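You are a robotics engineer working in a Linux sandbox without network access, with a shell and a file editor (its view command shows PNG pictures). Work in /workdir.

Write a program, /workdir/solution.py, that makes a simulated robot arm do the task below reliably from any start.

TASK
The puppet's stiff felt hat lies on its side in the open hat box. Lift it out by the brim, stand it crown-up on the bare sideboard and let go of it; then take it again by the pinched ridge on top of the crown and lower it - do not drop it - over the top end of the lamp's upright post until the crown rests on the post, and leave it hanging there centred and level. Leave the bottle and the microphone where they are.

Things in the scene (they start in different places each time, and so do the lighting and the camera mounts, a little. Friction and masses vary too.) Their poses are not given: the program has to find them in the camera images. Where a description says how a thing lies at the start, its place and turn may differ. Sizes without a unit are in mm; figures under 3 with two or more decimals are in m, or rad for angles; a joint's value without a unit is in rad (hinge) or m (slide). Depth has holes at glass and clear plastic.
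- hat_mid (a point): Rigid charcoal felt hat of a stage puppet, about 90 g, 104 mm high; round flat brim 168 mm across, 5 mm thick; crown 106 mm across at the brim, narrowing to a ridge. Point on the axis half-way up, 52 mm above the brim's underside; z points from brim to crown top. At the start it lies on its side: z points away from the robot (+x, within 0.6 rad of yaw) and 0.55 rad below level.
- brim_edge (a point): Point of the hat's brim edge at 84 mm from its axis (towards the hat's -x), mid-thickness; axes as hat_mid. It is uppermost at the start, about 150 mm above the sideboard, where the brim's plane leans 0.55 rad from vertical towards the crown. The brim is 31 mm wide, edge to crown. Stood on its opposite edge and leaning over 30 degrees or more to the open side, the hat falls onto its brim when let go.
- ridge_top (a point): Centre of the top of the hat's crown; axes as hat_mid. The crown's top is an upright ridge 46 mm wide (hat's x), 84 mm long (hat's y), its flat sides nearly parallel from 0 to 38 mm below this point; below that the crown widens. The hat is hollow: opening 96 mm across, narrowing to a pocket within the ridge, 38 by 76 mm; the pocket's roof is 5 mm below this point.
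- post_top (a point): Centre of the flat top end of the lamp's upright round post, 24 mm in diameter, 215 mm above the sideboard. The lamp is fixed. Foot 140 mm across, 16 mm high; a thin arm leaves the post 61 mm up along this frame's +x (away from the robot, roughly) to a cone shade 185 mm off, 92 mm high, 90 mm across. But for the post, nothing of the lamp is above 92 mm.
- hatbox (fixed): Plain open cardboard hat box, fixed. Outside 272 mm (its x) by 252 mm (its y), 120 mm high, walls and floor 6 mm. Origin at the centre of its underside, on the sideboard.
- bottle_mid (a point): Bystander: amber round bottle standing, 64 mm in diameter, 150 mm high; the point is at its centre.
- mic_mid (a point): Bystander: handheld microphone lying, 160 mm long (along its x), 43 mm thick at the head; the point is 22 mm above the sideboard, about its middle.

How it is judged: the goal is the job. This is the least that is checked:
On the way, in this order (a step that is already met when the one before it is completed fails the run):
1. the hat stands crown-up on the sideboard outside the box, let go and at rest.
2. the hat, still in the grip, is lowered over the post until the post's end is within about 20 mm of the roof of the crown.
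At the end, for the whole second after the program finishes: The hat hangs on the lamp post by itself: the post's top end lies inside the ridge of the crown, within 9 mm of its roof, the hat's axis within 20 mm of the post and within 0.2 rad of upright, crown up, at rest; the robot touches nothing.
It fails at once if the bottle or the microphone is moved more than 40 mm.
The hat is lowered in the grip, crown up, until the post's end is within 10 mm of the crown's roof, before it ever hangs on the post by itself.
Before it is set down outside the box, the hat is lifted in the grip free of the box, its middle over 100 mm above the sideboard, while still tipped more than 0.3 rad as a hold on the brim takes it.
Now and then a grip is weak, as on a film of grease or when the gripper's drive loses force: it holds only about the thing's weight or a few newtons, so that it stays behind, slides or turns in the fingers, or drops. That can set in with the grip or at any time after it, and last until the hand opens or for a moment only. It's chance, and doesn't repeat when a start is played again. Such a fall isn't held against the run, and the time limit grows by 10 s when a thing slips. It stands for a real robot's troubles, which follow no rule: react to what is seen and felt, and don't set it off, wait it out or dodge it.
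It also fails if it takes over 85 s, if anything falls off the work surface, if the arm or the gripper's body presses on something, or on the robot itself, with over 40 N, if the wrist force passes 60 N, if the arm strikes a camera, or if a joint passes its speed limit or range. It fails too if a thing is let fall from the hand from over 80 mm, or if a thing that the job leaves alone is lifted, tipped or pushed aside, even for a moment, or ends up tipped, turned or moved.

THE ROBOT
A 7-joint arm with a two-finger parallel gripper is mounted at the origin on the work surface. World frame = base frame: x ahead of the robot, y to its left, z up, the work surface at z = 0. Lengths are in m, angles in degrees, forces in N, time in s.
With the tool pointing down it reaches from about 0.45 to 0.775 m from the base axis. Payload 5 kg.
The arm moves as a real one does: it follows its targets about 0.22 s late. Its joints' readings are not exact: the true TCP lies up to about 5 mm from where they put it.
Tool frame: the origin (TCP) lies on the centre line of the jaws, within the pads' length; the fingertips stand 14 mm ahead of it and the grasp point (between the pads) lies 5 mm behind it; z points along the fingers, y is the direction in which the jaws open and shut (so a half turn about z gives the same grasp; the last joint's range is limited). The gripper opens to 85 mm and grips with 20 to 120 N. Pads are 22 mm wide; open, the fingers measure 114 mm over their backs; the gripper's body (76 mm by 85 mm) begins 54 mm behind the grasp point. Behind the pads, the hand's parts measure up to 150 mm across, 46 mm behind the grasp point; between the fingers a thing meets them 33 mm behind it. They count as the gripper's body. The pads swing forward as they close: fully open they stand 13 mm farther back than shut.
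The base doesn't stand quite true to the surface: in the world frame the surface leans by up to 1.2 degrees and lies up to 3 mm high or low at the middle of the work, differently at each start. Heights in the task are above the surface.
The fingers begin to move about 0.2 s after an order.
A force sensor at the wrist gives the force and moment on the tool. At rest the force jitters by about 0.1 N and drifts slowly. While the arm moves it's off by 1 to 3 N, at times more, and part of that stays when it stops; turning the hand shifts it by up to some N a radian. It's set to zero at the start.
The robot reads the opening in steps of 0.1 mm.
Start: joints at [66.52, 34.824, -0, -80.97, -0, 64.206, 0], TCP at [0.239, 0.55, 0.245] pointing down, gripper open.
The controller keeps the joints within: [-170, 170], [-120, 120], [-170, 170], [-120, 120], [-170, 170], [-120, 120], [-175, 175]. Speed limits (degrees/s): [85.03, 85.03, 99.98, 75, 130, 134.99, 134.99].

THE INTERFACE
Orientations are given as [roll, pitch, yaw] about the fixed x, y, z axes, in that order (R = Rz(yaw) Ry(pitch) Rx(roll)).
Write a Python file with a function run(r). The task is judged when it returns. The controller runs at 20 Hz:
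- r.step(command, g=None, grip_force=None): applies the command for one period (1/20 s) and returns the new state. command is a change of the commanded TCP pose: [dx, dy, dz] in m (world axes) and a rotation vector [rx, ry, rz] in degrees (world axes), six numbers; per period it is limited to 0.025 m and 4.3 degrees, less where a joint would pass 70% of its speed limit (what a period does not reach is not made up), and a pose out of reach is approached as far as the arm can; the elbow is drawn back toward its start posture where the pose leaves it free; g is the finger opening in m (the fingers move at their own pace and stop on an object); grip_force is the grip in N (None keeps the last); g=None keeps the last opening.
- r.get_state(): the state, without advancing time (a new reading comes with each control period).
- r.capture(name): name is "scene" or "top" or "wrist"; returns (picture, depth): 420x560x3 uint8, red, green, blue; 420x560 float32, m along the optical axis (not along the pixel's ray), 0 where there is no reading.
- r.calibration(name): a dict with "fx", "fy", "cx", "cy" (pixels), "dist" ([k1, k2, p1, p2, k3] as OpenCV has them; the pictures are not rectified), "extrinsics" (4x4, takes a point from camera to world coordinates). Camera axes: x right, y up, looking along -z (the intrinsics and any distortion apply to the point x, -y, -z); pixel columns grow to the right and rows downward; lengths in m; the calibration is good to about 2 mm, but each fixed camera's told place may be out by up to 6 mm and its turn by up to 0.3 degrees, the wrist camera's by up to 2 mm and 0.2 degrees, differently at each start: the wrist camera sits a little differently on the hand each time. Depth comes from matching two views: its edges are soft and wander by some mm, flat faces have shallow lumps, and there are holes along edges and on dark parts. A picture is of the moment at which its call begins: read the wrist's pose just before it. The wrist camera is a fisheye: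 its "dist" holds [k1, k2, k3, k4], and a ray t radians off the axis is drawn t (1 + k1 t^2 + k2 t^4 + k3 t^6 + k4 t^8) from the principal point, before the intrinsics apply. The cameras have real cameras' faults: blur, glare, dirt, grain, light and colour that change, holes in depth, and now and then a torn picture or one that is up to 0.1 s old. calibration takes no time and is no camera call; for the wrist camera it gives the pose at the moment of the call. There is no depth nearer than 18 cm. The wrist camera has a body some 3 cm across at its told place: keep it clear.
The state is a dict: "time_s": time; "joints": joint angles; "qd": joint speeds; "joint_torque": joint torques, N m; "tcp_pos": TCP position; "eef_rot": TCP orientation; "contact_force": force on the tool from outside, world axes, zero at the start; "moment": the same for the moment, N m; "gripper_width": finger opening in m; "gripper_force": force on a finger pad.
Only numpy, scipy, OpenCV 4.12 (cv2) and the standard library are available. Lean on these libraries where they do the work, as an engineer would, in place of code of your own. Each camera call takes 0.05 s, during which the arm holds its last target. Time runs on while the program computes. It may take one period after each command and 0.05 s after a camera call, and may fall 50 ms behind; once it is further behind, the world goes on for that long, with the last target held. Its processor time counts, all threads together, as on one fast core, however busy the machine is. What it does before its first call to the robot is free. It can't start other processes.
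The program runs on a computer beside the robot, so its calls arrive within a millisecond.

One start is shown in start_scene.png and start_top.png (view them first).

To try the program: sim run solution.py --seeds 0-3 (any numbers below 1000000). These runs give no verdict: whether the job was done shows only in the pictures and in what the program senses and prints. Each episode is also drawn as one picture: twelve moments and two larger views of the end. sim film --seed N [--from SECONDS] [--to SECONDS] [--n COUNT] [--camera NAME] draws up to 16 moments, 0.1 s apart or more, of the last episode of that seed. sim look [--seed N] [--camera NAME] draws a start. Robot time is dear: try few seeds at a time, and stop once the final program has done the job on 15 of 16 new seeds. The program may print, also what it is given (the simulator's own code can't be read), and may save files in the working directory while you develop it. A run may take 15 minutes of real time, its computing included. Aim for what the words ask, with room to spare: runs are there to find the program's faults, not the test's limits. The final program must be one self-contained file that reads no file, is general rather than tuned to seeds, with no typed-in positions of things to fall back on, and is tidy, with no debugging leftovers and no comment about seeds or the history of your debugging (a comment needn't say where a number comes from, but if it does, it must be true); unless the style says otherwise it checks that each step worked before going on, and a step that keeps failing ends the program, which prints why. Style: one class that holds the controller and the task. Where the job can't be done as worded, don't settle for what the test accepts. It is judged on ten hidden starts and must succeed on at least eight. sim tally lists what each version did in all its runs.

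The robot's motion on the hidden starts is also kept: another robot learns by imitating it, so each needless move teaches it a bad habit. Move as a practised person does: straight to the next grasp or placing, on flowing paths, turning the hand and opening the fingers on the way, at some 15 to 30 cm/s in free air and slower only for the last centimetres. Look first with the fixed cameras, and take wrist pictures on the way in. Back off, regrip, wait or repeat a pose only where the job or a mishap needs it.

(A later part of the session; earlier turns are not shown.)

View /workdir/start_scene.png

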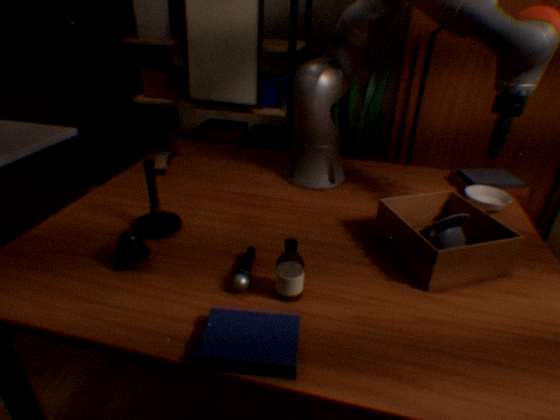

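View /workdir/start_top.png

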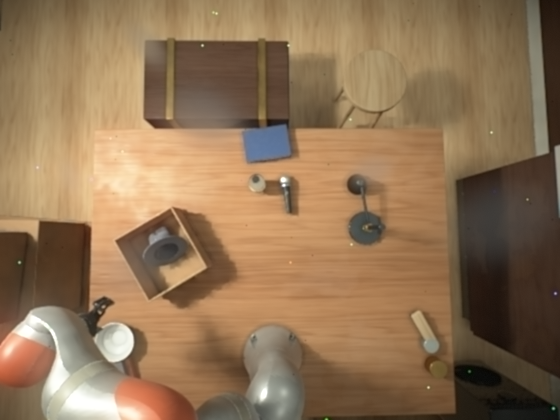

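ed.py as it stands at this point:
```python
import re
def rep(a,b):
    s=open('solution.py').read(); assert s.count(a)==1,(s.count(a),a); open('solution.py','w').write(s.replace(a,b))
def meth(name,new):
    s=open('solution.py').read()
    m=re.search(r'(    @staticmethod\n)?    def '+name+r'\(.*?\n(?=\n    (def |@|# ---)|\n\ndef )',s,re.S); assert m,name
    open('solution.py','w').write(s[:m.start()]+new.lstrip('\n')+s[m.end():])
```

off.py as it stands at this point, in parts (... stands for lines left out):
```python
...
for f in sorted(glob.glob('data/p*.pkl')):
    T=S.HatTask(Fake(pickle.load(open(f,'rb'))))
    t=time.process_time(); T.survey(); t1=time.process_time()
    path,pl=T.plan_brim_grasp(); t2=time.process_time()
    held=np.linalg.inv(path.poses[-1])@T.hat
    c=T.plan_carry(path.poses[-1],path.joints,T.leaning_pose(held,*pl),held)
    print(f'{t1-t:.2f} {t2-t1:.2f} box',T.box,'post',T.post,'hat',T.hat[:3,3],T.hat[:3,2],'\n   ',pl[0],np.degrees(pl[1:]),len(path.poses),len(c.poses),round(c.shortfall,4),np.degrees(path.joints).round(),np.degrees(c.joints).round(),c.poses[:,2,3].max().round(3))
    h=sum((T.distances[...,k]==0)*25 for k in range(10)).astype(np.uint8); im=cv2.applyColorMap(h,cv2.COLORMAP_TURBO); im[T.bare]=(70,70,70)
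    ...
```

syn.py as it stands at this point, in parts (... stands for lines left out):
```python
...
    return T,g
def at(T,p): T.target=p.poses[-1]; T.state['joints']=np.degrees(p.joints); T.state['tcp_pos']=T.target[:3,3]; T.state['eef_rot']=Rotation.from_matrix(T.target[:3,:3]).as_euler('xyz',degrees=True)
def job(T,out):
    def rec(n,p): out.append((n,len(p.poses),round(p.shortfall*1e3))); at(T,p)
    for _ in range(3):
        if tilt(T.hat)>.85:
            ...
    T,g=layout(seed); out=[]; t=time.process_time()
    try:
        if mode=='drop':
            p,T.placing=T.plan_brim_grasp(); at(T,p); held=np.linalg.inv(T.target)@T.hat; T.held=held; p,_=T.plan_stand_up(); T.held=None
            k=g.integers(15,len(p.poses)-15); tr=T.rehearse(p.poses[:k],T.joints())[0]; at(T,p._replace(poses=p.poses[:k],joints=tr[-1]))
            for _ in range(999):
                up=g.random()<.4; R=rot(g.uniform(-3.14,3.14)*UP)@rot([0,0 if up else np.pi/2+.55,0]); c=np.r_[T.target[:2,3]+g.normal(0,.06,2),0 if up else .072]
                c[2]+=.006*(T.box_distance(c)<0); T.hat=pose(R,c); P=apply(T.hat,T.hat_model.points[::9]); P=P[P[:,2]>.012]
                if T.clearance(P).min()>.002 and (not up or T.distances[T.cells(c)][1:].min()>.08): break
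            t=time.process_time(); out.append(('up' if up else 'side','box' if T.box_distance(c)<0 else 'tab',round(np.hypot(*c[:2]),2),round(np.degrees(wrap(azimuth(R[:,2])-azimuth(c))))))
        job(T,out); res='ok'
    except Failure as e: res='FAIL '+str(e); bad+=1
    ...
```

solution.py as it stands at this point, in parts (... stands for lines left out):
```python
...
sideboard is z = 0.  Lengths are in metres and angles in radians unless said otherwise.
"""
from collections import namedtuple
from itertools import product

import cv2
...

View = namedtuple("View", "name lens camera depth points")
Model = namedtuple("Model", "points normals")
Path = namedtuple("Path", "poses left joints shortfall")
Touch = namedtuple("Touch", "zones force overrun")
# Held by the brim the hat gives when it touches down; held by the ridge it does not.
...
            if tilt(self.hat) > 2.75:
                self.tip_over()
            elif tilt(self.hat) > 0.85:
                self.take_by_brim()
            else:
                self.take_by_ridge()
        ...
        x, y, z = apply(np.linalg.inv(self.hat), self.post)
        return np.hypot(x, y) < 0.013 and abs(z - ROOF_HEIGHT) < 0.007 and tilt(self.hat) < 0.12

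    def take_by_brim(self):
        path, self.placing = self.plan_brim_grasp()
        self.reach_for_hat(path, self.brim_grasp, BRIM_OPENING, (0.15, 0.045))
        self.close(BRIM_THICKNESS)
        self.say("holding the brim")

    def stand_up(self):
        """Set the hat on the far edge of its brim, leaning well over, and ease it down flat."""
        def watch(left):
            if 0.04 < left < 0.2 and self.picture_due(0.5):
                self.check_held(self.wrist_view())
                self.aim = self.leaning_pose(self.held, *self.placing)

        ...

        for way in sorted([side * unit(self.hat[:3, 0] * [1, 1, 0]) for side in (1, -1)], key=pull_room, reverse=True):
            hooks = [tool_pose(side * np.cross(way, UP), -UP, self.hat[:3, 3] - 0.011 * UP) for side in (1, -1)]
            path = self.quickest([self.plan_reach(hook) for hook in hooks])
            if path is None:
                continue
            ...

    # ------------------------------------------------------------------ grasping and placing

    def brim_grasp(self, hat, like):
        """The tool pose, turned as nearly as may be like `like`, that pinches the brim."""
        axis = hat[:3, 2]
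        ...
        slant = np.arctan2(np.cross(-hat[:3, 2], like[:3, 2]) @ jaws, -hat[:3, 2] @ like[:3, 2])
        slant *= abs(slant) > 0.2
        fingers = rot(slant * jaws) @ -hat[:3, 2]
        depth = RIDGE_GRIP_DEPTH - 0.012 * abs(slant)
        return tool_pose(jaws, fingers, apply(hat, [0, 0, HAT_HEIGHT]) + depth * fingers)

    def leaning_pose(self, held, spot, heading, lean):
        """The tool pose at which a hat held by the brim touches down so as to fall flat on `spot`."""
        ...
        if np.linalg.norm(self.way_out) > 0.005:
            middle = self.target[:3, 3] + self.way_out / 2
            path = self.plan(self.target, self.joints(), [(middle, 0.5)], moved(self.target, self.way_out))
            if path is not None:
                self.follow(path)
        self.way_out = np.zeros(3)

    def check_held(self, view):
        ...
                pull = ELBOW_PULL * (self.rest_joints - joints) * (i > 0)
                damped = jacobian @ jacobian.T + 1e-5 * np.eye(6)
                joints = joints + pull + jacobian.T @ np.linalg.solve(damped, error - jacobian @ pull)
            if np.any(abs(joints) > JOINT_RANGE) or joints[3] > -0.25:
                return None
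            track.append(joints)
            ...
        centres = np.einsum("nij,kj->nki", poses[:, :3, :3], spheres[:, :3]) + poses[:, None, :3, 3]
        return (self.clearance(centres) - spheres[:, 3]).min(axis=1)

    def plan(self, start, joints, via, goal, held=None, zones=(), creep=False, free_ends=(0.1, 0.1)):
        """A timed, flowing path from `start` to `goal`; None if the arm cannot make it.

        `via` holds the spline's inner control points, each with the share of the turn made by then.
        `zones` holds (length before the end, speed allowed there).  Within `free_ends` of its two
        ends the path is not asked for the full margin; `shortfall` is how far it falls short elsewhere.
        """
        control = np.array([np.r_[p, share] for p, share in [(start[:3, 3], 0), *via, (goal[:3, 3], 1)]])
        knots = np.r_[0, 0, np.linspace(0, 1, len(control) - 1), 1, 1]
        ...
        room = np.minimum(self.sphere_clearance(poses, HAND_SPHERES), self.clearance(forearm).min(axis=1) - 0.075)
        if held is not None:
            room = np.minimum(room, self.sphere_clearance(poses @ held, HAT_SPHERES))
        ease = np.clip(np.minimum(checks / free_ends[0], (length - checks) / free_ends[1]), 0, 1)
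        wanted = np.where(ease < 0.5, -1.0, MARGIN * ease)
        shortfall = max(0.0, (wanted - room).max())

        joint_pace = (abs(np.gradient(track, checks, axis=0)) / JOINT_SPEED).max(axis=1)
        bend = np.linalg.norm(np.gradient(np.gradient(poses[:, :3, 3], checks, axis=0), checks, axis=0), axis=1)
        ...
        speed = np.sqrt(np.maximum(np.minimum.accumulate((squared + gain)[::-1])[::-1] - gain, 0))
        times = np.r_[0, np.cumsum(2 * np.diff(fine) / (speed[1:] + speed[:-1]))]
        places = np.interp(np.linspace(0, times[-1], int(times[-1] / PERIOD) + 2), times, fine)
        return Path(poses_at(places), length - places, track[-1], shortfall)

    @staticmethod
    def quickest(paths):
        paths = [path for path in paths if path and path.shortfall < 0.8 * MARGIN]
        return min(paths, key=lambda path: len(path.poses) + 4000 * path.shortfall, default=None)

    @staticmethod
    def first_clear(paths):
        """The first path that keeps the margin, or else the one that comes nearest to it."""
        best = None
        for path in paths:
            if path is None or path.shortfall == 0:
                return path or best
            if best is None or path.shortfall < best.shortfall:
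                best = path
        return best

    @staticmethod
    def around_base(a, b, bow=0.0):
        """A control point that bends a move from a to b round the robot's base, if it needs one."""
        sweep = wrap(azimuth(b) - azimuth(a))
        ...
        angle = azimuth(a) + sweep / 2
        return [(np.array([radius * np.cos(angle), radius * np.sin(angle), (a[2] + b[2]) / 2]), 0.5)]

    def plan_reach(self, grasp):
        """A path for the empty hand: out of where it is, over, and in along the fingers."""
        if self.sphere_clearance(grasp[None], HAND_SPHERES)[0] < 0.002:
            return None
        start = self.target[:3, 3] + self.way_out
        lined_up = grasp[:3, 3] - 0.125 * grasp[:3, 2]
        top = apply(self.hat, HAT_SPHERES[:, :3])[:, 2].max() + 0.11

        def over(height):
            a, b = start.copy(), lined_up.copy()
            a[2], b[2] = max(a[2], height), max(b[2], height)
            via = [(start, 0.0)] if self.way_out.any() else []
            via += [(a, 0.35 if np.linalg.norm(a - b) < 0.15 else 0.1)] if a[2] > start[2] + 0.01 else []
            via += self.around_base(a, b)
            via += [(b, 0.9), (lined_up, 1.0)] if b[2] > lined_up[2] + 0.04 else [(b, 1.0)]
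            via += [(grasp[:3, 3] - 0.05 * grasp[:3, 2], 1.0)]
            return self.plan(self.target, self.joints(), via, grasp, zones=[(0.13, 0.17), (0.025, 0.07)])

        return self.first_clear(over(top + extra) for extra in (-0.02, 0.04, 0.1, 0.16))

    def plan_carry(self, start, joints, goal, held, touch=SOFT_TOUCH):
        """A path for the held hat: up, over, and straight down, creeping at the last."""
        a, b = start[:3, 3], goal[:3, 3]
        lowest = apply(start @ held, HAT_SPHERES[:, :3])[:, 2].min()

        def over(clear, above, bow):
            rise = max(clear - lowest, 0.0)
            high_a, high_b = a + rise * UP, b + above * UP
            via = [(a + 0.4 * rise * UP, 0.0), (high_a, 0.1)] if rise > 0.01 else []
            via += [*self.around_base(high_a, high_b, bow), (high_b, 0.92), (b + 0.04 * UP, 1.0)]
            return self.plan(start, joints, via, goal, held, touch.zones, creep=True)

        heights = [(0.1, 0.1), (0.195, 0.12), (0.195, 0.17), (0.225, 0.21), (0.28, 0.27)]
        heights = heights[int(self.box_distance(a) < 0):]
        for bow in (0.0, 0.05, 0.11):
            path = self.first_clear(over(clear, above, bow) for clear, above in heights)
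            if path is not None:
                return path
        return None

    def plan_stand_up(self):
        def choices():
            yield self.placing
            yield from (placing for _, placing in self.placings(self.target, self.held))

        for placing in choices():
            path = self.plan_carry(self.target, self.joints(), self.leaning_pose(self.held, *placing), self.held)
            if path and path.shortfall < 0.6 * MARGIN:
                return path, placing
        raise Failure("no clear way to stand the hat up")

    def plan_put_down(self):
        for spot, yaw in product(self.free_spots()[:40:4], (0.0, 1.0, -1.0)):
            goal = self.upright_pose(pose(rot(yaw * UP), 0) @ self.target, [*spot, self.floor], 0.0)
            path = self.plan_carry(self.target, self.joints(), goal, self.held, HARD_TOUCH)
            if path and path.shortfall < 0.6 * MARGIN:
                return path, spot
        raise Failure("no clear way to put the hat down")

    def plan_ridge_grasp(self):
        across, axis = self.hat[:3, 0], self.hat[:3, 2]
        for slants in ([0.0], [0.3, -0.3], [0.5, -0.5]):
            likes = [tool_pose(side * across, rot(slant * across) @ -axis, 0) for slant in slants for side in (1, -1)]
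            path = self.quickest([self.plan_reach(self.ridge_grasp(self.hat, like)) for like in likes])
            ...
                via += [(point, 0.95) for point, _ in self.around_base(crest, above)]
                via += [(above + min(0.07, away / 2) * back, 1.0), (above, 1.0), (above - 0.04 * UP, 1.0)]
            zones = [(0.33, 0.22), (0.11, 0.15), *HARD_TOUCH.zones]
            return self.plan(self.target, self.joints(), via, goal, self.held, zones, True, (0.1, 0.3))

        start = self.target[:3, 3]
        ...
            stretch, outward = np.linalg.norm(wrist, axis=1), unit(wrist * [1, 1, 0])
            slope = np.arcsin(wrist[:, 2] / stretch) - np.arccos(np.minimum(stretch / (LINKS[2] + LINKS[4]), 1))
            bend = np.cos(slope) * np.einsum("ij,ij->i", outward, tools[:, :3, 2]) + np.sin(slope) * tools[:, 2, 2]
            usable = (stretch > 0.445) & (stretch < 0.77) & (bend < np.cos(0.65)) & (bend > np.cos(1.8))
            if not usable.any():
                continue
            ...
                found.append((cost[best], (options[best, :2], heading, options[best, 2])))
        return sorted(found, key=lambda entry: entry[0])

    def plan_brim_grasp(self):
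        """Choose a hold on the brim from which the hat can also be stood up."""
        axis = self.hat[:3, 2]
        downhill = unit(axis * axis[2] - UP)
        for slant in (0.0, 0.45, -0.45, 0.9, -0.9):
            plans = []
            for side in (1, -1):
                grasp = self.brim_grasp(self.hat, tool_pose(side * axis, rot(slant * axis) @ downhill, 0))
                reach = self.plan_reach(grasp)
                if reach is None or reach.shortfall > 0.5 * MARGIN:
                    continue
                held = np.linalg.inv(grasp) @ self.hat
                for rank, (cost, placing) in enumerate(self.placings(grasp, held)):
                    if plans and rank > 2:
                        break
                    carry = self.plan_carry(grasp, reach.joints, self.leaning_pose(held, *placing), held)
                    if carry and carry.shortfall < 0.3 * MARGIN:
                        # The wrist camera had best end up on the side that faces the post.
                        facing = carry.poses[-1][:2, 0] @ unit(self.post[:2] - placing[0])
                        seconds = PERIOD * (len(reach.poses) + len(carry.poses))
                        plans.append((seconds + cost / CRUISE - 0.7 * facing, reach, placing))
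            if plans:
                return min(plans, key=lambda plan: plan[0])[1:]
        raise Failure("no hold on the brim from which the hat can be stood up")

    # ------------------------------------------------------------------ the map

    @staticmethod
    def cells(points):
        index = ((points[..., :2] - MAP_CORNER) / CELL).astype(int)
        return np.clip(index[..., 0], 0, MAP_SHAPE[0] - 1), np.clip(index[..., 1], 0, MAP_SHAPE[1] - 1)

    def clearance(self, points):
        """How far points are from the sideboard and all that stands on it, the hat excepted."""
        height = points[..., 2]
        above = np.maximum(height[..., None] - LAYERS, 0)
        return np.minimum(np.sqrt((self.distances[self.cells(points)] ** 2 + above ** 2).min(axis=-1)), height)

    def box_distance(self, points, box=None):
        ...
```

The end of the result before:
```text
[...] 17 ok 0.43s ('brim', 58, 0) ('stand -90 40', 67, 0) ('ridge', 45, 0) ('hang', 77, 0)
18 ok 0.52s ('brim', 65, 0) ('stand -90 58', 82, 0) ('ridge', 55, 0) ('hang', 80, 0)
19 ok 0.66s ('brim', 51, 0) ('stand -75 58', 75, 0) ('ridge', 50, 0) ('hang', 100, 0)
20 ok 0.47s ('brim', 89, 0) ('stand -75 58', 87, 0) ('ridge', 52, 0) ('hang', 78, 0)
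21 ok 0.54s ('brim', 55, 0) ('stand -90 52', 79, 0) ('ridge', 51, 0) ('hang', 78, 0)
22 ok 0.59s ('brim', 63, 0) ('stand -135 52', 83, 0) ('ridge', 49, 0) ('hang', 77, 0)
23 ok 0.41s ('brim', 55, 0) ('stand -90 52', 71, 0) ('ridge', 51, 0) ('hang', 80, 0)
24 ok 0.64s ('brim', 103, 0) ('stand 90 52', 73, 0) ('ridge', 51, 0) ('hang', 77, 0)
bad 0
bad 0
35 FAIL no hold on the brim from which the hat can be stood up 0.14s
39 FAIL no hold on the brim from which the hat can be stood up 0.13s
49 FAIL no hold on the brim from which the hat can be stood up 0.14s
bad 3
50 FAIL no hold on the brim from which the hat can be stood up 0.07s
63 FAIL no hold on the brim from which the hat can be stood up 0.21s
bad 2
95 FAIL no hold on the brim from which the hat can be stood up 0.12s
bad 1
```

```bash
cd /workdir; export OMP_NUM_THREADS=1 OPENBLAS_NUM_THREADS=1; cat > d1.py <<'E'
from syn import *
for seed in (35,39,49,50,63,95):
    T,g=layout(seed); ax=T.hat[:3,2]; gr=T.brim_grasp(T.hat,tool_pose(ax,unit(ax*ax[2]-UP),0))
    w=gr[:3,3]-.286*gr[:3,2]-.36*UP; print(seed,np.hypot(*T.box[:2]).round(3),np.hypot(*T.hat[:2,3]).round(3),np.linalg.norm(w).round(3),np.linalg.norm(w-.09*gr[:3,2]).round(3),np.linalg.norm(w+.18*UP).round(3))
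for f in sorted(glob.glob('data/p*.pkl')): pass
for c,ax in (([0.466,0.374,0.077],[0.803,0.305,-0.511]),([0.6,-0.259,0.08],[0.721,0.46,-0.518]),([0.533,0.281,0.08],[0.843,-0.12,-0.524])):
    ax=unit(np.array(ax)); H=pose(swing(UP,ax),c); gr=T.brim_grasp(H,tool_pose(ax,unit(ax*ax[2]-UP),0)); w=gr[:3,3]-.286*gr[:3,2]-.36*UP; print(np.linalg.norm(w),np.linalg.norm(w-.09*gr[:3,2]))
E
python3 d1.py; for k in 0 1 2 3; do python3 syn.py drop $((k*25)) $((k*25+25)) > s$k.txt & done; wait; head -12 s0.txt; grep -h -E "FAIL|bad" s?.txt
```

```text
35 0.606 0.583 0.774 0.827 0.8
39 0.646 0.615 0.806 0.858 0.831
49 0.655 0.638 0.825 0.877 0.85
50 0.642 0.599 0.791 0.844 0.817
63 0.678 0.649 0.827 0.877 0.851
95 0.66 0.627 0.816 0.868 0.841
0.7782404514954613 0.8291266600828158
0.7764663364233514 0.8168406077656118
0.7667234097545622 0.8150126092043358
0 ok 0.47s ('side', 'tab', np.float64(0.59), 129) ('brim', 43, 0) ('stand 150 46', 50, 7) ('ridge', 49, 0) ('hang', 77, 0)
1 FAIL no hold on the brim from which the hat can be stood up 2.79s ('side', 'tab', np.float64(0.54), 127)
2 FAIL no hold on the brim from which the hat can be stood up 0.05s ('side', 'tab', np.float64(0.42), -156)
3 ok 0.16s ('up', 'box', np.float64(0.44), -45) ('ridge', 50, 0) ('put', 82, 1) ('ridge', 37, 0) ('hang', 78, 0)
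4 ok 1.07s ('side', 'box', np.float64(0.69), 133) ('brim', 46, 0) ('stand 150 52', 77, 4) ('ridge', 56, 0) ('hang', 94, 0)
5 ok 0.18s ('side', 'tab', np.float64(0.36), 132) ('brim', 41, 0) ('stand 135 46', 59, 0) ('ridge', 51, 0) ('hang', 78, 0)
6 ok 0.04s ('up', 'tab', np.float64(0.5), 0) ('ridge', 52, 0) ('hang', 84, 0)
7 ok 0.42s ('side', 'tab', np.float64(0.41), 31) ('brim', 48, 0) ('stand 90 58', 63, 0) ('ridge', 54, 0) ('hang', 89, 0)
8 ok 0.05s ('up', 'tab', np.float64(0.53), -7) ('ridge', 43, 0) ('hang', 88, 0)
9 ok 0.18s ('side', 'tab', np.float64(0.45), 170) ('brim', 65, 0) ('stand 150 52', 53, 0) ('ridge', 57, 0) ('hang', 78, 0)
10 FAIL no clear way to put the hat down 2.01s ('up', 'box', np.float64(0.62), 16) ('ridge', 47, 0)
11 ok 0.14s ('side', 'tab', np.float64(0.51), -114) ('brim', 52, 0) ('stand -120 46', 50, 0) ('ridge', 46, 0) ('hang', 77, 0)
1 FAIL no hold on the brim from which the hat can be stood up 2.79s ('side', 'tab', np.float64(0.54), 127)
2 FAIL no hold on the brim from which the hat can be stood up 0.05s ('side', 'tab', np.float64(0.42), -156)
10 FAIL no clear way to put the hat down 2.01s ('up', 'box', np.float64(0.62), 16) ('ridge', 47, 0)
12 FAIL no clear way to put the hat down 2.48s ('up', 'box', np.float64(0.62), -22) ('ridge', 51, 0)
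23 FAIL no clear way to the ridge 0.09s ('up', 'tab', np.float64(0.37), -2)
bad 5
35 FAIL no hold on the brim from which the hat can be stood up 0.13s
39 FAIL no hold on the brim from which the hat can be stood up 0.14s
41 FAIL no hold on the brim from which the hat can be stood up 7.96s ('side', 'box', np.float64(0.53), 88)
43 FAIL no hold on the brim from which the hat can be stood up 7.44s ('side', 'box', np.float64(0.6), 150)
45 FAIL no clear way to put the hat down 3.42s ('up', 'box', np.float64(0.44), -26) ('ridge', 47, 0)
49 FAIL no hold on the brim from which the hat can be stood up 0.14s
bad 6
50 FAIL no hold on the brim from which the hat can be stood up 0.08s
53 FAIL no hold on the brim from which the hat can be stood up 0.02s ('side', 'tab', np.float64(0.45), 138)
56 FAIL no hold on the brim from which the hat can be stood up 0.03s ('side', 'tab', np.float64(0.58), -23)
63 FAIL no hold on the brim from which the hat can be stood up 0.16s
67 FAIL no hold on the brim from which the hat can be stood up 0.05s ('side', 'tab', np.float64(0.75), 71)
70 FAIL no hold on the brim from which the hat can be stood up 8.30s ('side', 'tab', np.float64(0.49), 90)
71 FAIL no clear way to put the hat down 2.99s ('up', 'box', np.float64(0.6), -32) ('ridge', 51, 0)
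74 FAIL no hold on the brim from which the hat can be stood up 0.05s ('side', 'tab', np.float64(0.41), -161)
bad 8
79 FAIL no hold on the brim from which the hat can be stood up 0.06s ('side', 'box', np.float64(0.6), 11)
86 FAIL no clear way to put the hat down 2.52s ('up', 'box', np.float64(0.49), -19) ('ridge', 41, 0)
90 FAIL no clear way to put the hat down 3.45s ('up', 'box', np.float64(0.55), -26) ('ridge', 39, 0)
95 FAIL no hold on the brim from which the hat can be stood up 0.14s
bad 4
```

```bash
cd /workdir; cat > e5.py <<'E'
from ed import *
rep("poses left joints shortfall","poses left joints risk")
rep("""        ease = np.clip(np.minimum(checks / free_ends[0], (length - checks) / free_ends[1]), 0, 1)
        wanted = np.where(ease < 0.5, -1.0, MARGIN * ease)
        shortfall = max(0.0, (wanted - room).max())
""","""        wanted = np.full(len(checks), MARGIN)
        for there, away in ((room[0], checks / ends[0]), (room[-1], (length - checks) / ends[1])):
            least = min(there - 0.003, MARGIN)
            wanted = np.minimum(wanted, least + (MARGIN - least) * np.minimum(away, 1) ** 2)
        risk = max(0.0, ((wanted - room) / np.maximum(0.6 * wanted, 0.006)).max())
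""")
rep("track[-1], shortfall)","track[-1], risk)")
rep("creep=False, free_ends=(0.1, 0.1)","creep=False, ends=(0.18, 0.1)")
rep("zones, True, (0.1, 0.3))","zones, True, (0.18, 0.2))")
rep("""        `zones` holds (length before the end, speed allowed there).  Within `free_ends` of its two
        ends the path is not asked for the full margin; `shortfall` is how far it falls short elsewhere.
""","""        `zones` holds (length before the end, speed allowed there); with `creep` it ends at that speed.
        The margin is eased within `ends` of the start and the goal.  The path's `risk` is 0 if it
        keeps the margin, and over 1 if it is too tight to be taken.
""")
rep("joints[3] > -0.25","joints[3] > -0.3")
meth('quickest','''
    @staticmethod
    def quickest(paths):
        return min(filter(None, paths), key=lambda path: len(path.poses) + 60 * path.risk, default=None)
''')
meth('first_clear','''
    @staticmethod
    def first_clear(*families):
        """The first path that keeps the margin, or else the least tight of those that will do.

        Each family runs from low paths to high ones, and is dropped once the arm cannot follow.
        """
        best = None
        for family in families:
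            for path in takewhile(bool, family):
                if path.risk < 0.1:
                    return path
                if path.risk < (best.risk if best else 1):
                    best = path
            if best:
                return best
        return None
''')
rep("from itertools import product","from itertools import product, takewhile")
meth('plan_reach','''
    def plan_reach(self, grasp):
        """A path for the empty hand: out of where it is, over, and in along the fingers."""
        if self.sphere_clearance(grasp[None], HAND_SPHERES)[0] < 0.002 or not self.within_reach(grasp[None])[0]:
            return None
        start = self.target[:3, 3] + self.way_out
        top = apply(self.hat, HAT_SPHERES[:, :3])[:, 2].max()

        def over(height, run_in, bow):
            lined_up = grasp[:3, 3] - run_in * grasp[:3, 2]
            a, b = start.copy(), lined_up.copy()
            if run_in < 0.1:
                b[:2] = grasp[:2, 3]
            a[2], b[2] = max(a[2], height), max(b[2], height)
            via = [(start, 0.0)] if self.way_out.any() else []
            via += [(a, 0.35 if np.linalg.norm(a - b) < 0.15 else 0.1)] if a[2] > start[2] + 0.01 else []
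            via += self.around_base(a, b, bow)
            via += [(b, 0.85), (lined_up, 1.0)] if np.linalg.norm(b - lined_up) > 0.03 else [(b, 1.0)]
            via += [(grasp[:3, 3] - 0.4 * run_in * grasp[:3, 2], 1.0)]
            return self.plan(self.target, self.joints(), via, grasp, zones=[(0.11, 0.18), (0.02, 0.08)])

        def family(run_in, bow):
            return (over(top + extra, run_in, bow) for extra in (0.09, 0.15, 0.21, 0.27))

        return self.first_clear(family(0.125, 0.0), family(0.06, 0.0), family(0.125, 0.08), family(0.06, -0.06))

    @staticmethod
    def within_reach(tools, slack=0.0):
        """Whether the elbow is neither folded up nor stretched out at each tool pose."""
        stretch = np.linalg.norm(tools[:, :3, 3] - LINKS[6] * tools[:, :3, 2] - LINKS[0] * UP, axis=1)
        return (stretch > 0.422 + slack) & (stretch < 0.792 - slack)
''')
rep("usable = (stretch > 0.445) & (stretch < 0.77) & (bend","usable = self.within_reach(tools, 0.023) & (bend")
meth('plan_carry','''
    def plan_carry(self, start, joints, goal, held, touch=SOFT_TOUCH):
        """A path for the held hat: up, over, and straight down, creeping at the last."""
        a, b = start[:3, 3], goal[:3, 3]
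        hat = apply(start @ held, HAT_SPHERES[:, :3])
        heights = [(0.1, 0.1), (0.195, 0.12), (0.195, 0.17), (0.225, 0.21), (0.28, 0.27)]
        in_box = self.box_distance(hat.mean(axis=0)) < 0

        def over(clear, above, bow, early, shift):
            rise = max(clear - hat[:, 2].min(), 0.0)
            high_a, high_b = a + rise * UP + shift, b + above * UP
            via = [(a + 0.4 * rise * UP + 0.5 * shift, 0.0), (high_a, early)] if rise > 0.01 else []
            via += [*self.around_base(high_a, high_b, bow), (high_b, 0.92), (b + 0.04 * UP, 1.0)]
            return self.plan(start, joints, via, goal, held, touch.zones, creep=True)

        def family(bow, early, shift):
            return (over(clear, above, bow, early, shift) for clear, above in heights[int(in_box):])

        # Straight up; bent outwards; turning early and drawn in, for a long reach; drawn off the box's wall.
        still, inwards = np.zeros(3), -0.04 * unit(a * [1, 1, 0])
        off_wall = capped(np.r_[self.box[:2] - hat.mean(axis=0)[:2], 0], 0.04) * in_box
        return self.first_clear(family(0.0, 0.1, still), family(0.06, 0.1, still), family(0.0, 0.3, inwards),
                                family(0.03, 0.05, off_wall), family(0.12, 0.1, off_wall))
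''')
rep("""            if path and path.shortfall < 0.6 * MARGIN:
                return path, placing""","""            if path is not None:
                return path, placing""")
rep("""            if path and path.shortfall < 0.6 * MARGIN:
                return path, spot""","""            if path is not None:
                return path, spot""")
rep("""            if path and path.shortfall < 0.6 * MARGIN:
                return path
""","""            if path is not None:
                return path
""")
rep("""            path = self.plan_carry(self.target, self.joints(), goal, self.held, HARD_TOUCH)
""","""            if not self.within_reach(goal[None], 0.015)[0]:
                continue
            path = self.plan_carry(self.target, self.joints(), goal, self.held, HARD_TOUCH)
""")
rep("([0.0], [0.3, -0.3], [0.5, -0.5])","([0.0], [0.4, -0.4], [0.8, -0.8])")
rep("""        depth = RIDGE_GRIP_DEPTH - 0.012 * abs(slant)
        return tool_pose(jaws, fingers, apply(hat, [0, 0, HAT_HEIGHT]) + depth * fingers)
""","""        near_end = -0.028 * hat[:3, 1] * (fingers @ hat[:3, 1])
        return tool_pose(jaws, fingers, apply(hat, [0, 0, HAT_HEIGHT - RIDGE_GRIP_DEPTH]) + near_end)
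""")
meth('plan_brim_grasp','''
    def plan_brim_grasp(self):
        """Choose a hold on the brim from which the hat can also be stood up.

        Returns the path to it, the placing, and the angle by which the fingers are to right the hat.
        """
        axis = self.hat[:3, 2]
        downhill = unit(axis * axis[2] - UP)
        for slant, righting in product((0.0, 0.45, -0.45, 0.9, -0.9), (0.0, 0.1, 0.2)):
            hat = self.righted(self.hat, righting)
            plans = []
            for side in (1, -1):
                grasp = self.brim_grasp(hat, tool_pose(side * axis, rot(slant * axis) @ downhill, 0))
                reach = self.plan_reach(grasp)
                if reach is None:
                    continue
                held = np.linalg.inv(grasp) @ hat
                options = self.placings(grasp, held)
                # A quick look at the last joint: it turns as far as the hand turns against the base.
                turns = [wrap(heading - azimuth(axis)) - wrap(azimuth(spot) - azimuth(grasp[:3, 3]))
                         for _, (spot, heading, _) in options]
                options = [option for option, turn in zip(options, turns) if abs(reach.joints[6] - turn) < 3.1]
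                found = 0
                for cost, placing in options[:6]:
                    carry = self.plan_carry(grasp, reach.joints, self.leaning_pose(held, *placing), held)
                    if carry is not None:
                        # The wrist camera had best end up on the side that faces the post.
                        facing = carry.poses[-1][:2, 0] @ unit(self.post[:2] - placing[0])
                        seconds = PERIOD * (len(reach.poses) + len(carry.poses)) + 3 * (reach.risk + carry.risk)
                        plans.append((seconds + cost / CRUISE - 0.7 * facing, reach, placing, righting))
                        found += 1
                    if found == 2:
                        break
            if plans:
                return min(plans, key=lambda plan: plan[0])[1:]
        raise Failure("no hold on the brim from which the hat can be stood up")
''')
meth('take_by_brim','''
    def take_by_brim(self):
        def grasp(hat, like):
            return self.brim_grasp(self.righted(hat, righting), like)

        path, self.placing, righting = self.plan_brim_grasp()
        self.reach_for_hat(path, grasp, min(BRIM_OPENING + 0.3 * righting, OPEN), (0.15, 0.045))
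        self.hat = self.righted(self.hat, righting)
        self.close(BRIM_THICKNESS)
        self.say("holding the brim")
''')
rep("""    def brim_grasp(self""",'''    @staticmethod
    def righted(hat, angle):
        """A lying hat as the closing fingers leave it when they draw its brim more upright by `angle`.

        That shortens the arm's reach.  The hat rocks on the foot of its brim; the hand is put
        a little to the crown's side, so that the open fingers go either side of the brim.
        """
        axis = hat[:3, 2]
        foot = hat[:3, 3] + BRIM_RADIUS * unit(axis * axis[2] - UP)
        turn = rot(angle * unit(np.cross(axis, UP)) * -np.sign(axis[2]))
        ahead = max(2 * BRIM_RADIUS * angle - 0.024, 0.0) * unit(axis * [1, 1, 0]) * -np.sign(axis[2])
        return pose(turn @ hat[:3, :3], foot + turn @ (hat[:3, 3] - foot) + ahead)

    def brim_grasp(self''')
E
python3 e5.py; sed -i 's/p.shortfall\*1e3/p.risk*10/; s/p,T.placing=T.plan_brim_grasp(); rec(.brim.,p);/p,T.placing,e=T.plan_brim_grasp(); rec("brim %.1f"%e,p); T.hat=T.righted(T.hat,e);/; s/p,T.placing=T.plan_brim_grasp(); at(T,p);/p,T.placing,e=T.plan_brim_grasp(); at(T,p); T.hat=T.righted(T.hat,e);/; s/round(np.hypot(\*c\[:2\]),2)/float(round(np.hypot(*c[:2]),2))/' syn.py; sed -i 's/path,pl=T/path,pl,e=T/; s/shortfall/risk/' off.py
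export OMP_NUM_THREADS=1 OPENBLAS_NUM_THREADS=1; python3 off.py
for k in 0 1 2 3; do python3 syn.py n $((k*25)) $((k*25+25)) > s$k.txt & done; wait; cat s1.txt; grep -h -E "FAIL|bad|brim 0.[12]" s?.txt;  for k in 0 1 2 3; do python3 syn.py drop $((k*25)) $((k*25+25)) > s$k.txt & done; wait;  grep -h -E "FAIL|bad| [2-9]\...s" s?.txt
```

```text
0.36 0.52 box [0.519 0.4   0.352] post [ 0.611 -0.239  0.215] hat [0.466 0.374 0.077] [ 0.803  0.305 -0.511] 
    [0.455 0.02 ] [-75.  52.] 55 80 0.0 [ 32.  60.   6. -51.   2.  92. -75.] [  52.   48.  -20. -108.  -41.   55.   54.] 0.316
0.36 0.68 box [ 0.493  0.287 -0.177] post [ 0.534 -0.274  0.215] hat [0.459 0.296 0.078] [ 0.857 -0.202 -0.473] 
    [ 0.451 -0.059] [-90.  52.] 55 72 0.0 [ 19.  53.   5. -69.  13.  81. -59.] [  40.   51.  -19. -104.  -37.   58.   54.] 0.313
0.31 0.55 box [ 0.615 -0.244  0.387] post [0.48  0.236 0.215] hat [ 0.6   -0.259  0.08 ] [ 0.721  0.46  -0.518] 
    [0.455 0.02 ] [90. 46.] 104 76 0.0 [ -7.  72. -16. -35.  -7.  96.  43.] [ -38.   47.   16. -102.   34.   59.  -50.] 0.313
0.35 0.60 box [ 0.509 -0.262  0.013] post [0.506 0.286 0.215] hat [ 0.458 -0.256  0.08 ] [ 0.848  0.077 -0.524] 
    [0.453 0.04 ] [90. 46.] 100 71 0.0 [-12.  56. -16. -67.  -1.  85.  61.] [ -37.   47.   15. -106.   38.   56.  -54.] 0.312
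0.30 0.29 box [0.581 0.301 0.186] post [ 0.501 -0.368  0.215] hat [0.533 0.281 0.08 ] [ 0.843 -0.12  -0.524] 
    [ 0.434 -0.137] [-90.  58.] 61 85 0.0 [ 18.  69.   5. -39.  10. 101. -62.] [  39.   55.  -22. -108.  -43.   55.   58.] 0.306
0.30 0.69 box [ 0.356 -0.296 -0.216] post [0.587 0.379 0.215] hat [ 0.339 -0.293  0.081] [ 0.762 -0.367 -0.534] 
    [0.517 0.115] [-45.  58.] 91 88 0.0 [ -33.   51.   -6.  -77.   -1.   85. -102.] [  60.   52.  -16. -112.  -68.   49.   66.] 0.314
25 ok 0.79s ('brim 0.0', 100, 0) ('stand -90 58', 98, 0) ('ridge', 51, 0) ('hang', 85, 1)
26 ok 0.65s ('brim 0.0', 55, 0) ('stand -135 46', 79, 0) ('ridge', 46, 0) ('hang', 77, 1)
27 ok 0.88s ('brim 0.0', 81, 0) ('stand -45 58', 86, 0) ('ridge', 52, 0) ('hang', 80, 1)
28 ok 0.73s ('brim 0.0', 60, 0) ('stand -90 52', 73, 0) ('ridge', 50, 0) ('hang', 79, 1)
29 ok 0.80s ('brim 0.0', 101, 0) ('stand 90 58', 77, 0) ('ridge', 52, 0) ('hang', 78, 1)
30 ok 0.73s ('brim 0.0', 52, 0) ('stand -90 52', 72, 0) ('ridge', 49, 0) ('hang', 80, 1)
31 ok 0.76s ('brim 0.0', 49, 0) ('stand -75 52', 81, 0) ('ridge', 49, 0) ('hang', 80, 1)
32 ok 0.71s ('brim 0.0', 87, 0) ('stand -60 58', 87, 0) ('ridge', 52, 0) ('hang', 78, 1)
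33 ok 0.67s ('brim 0.0', 100, 0) ('stand 90 58', 74, 0) ('ridge', 51, 0) ('hang', 77, 1)
34 ok 0.76s ('brim 0.0', 105, 0) ('stand 90 58', 79, 0) ('ridge', 52, 0) ('hang', 77, 1)
35 ok 0.85s ('brim 0.1', 91, 0) ('stand -60 58', 85, 0) ('ridge', 53, 0) ('hang', 78, 1)
36 ok 0.76s ('brim 0.0', 93, 0) ('stand -60 58', 91, 0) ('ridge', 52, 0) ('hang', 77, 1)
37 ok 0.57s ('brim 0.0', 56, 0) ('stand -75 52', 73, 0) ('ridge', 49, 0) ('hang', 82, 1)
38 ok 0.64s ('brim 0.0', 64, 0) ('stand -90 46', 80, 0) ('ridge', 55, 0) ('hang', 80, 1)
39 ok 0.59s ('brim 0.1', 92, 0) ('stand -45 58', 91, 0) ('ridge', 55, 0) ('hang', 77, 1)
40 ok 0.71s ('brim 0.1', 93, 0) ('stand -60 58', 99, 0) ('ridge', 53, 0) ('hang', 78, 1)
41 ok 0.49s ('brim 0.0', 54, 0) ('stand -105 52', 77, 0) ('ridge', 47, 0) ('hang', 78, 1)
42 ok 0.49s ('brim 0.0', 99, 0) ('stand -60 52', 78, 0) ('ridge', 55, 0) ('hang', 96, 1)
43 ok 0.69s ('brim 0.0', 88, 0) ('stand -75 58', 88, 0) ('ridge', 50, 0) ('hang', 77, 1)
44 ok 0.62s ('brim 0.0', 106, 0) ('stand 90 52', 78, 0) ('ridge', 47, 0) ('hang', 85, 1)
45 ok 0.79s ('brim 0.0', 61, 0) ('stand -15 58', 78, 0) ('ridge', 50, 0) ('hang', 121, 1)
46 ok 0.58s ('brim 0.0', 90, 0) ('stand -75 46', 81, 0) ('ridge', 45, 0) ('hang', 78, 1)
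47 ok 0.86s ('brim 0.1', 96, 0) ('stand -75 58', 94, 0) ('ridge', 50, 0) ('hang', 80, 1)
48 ok 0.66s ('brim 0.0', 91, 0) ('stand -60 58', 90, 0) ('ridge', 53, 0) ('hang', 80, 1)
49 ok 0.78s ('brim 0.2', 101, 0) ('stand -75 58', 94, 0) ('ridge', 53, 0) ('hang', 90, 1)
bad 0
1 ok 0.73s ('brim 0.1', 62, 0) ('stand -105 58', 86, 0) ('ridge', 51, 0) ('hang', 79, 1)
4 ok 0.65s ('brim 0.1', 58, 0) ('stand -90 52', 83, 0) ('ridge', 48, 0) ('hang', 85, 1)
11 ok 0.61s ('brim 0.1', 62, 0) ('stand -90 46', 79, 0) ('ridge', 46, 0) ('hang', 77, 1)
bad 0
35 ok 0.85s ('brim 0.1', 91, 0) ('stand -60 58', 85, 0) ('ridge', 53, 0) ('hang', 78, 1)
39 ok 0.59s ('brim 0.1', 92, 0) ('stand -45 58', 91, 0) ('ridge', 55, 0) ('hang', 77, 1)
40 ok 0.71s ('brim 0.1', 93, 0) ('stand -60 58', 99, 0) ('ridge', 53, 0) ('hang', 78, 1)
47 ok 0.86s ('brim 0.1', 96, 0) ('stand -75 58', 94, 0) ('ridge', 50, 0) ('hang', 80, 1)
49 ok 0.78s ('brim 0.2', 101, 0) ('stand -75 58', 94, 0) ('ridge', 53, 0) ('hang', 90, 1)
bad 0
50 ok 0.67s ('brim 0.1', 71, 0) ('stand 75 52', 84, 0) ('ridge', 49, 0) ('hang', 81, 1)
61 ok 0.52s ('brim 0.1', 51, 0) ('stand -45 52', 80, 0) ('ridge', 52, 0) ('hang', 86, 1)
63 ok 0.83s ('brim 0.2', 96, 0) ('stand -75 46', 92, 0) ('ridge', 47, 0) ('hang', 77, 1)
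74 ok 0.56s ('brim 0.1', 95, 0) ('stand -60 58', 99, 0) ('ridge', 53, 0) ('hang', 77, 1)
bad 0
76 ok 0.65s ('brim 0.1', 58, 0) ('stand -60 52', 78, 0) ('ridge', 50, 0) ('hang', 83, 1)
81 ok 0.66s ('brim 0.1', 98, 0) ('stand -60 58', 98, 0) ('ridge', 51, 0) ('hang', 80, 1)
85 ok 0.73s ('brim 0.1', 95, 0) ('stand -45 58', 93, 0) ('ridge', 53, 0) ('hang', 77, 1)
95 ok 0.79s ('brim 0.1', 93, 0) ('stand -75 52', 95, 0) ('ridge', 48, 0) ('hang', 78, 1)
bad 0
bad 0
bad 0
bad 0
bad 0
```

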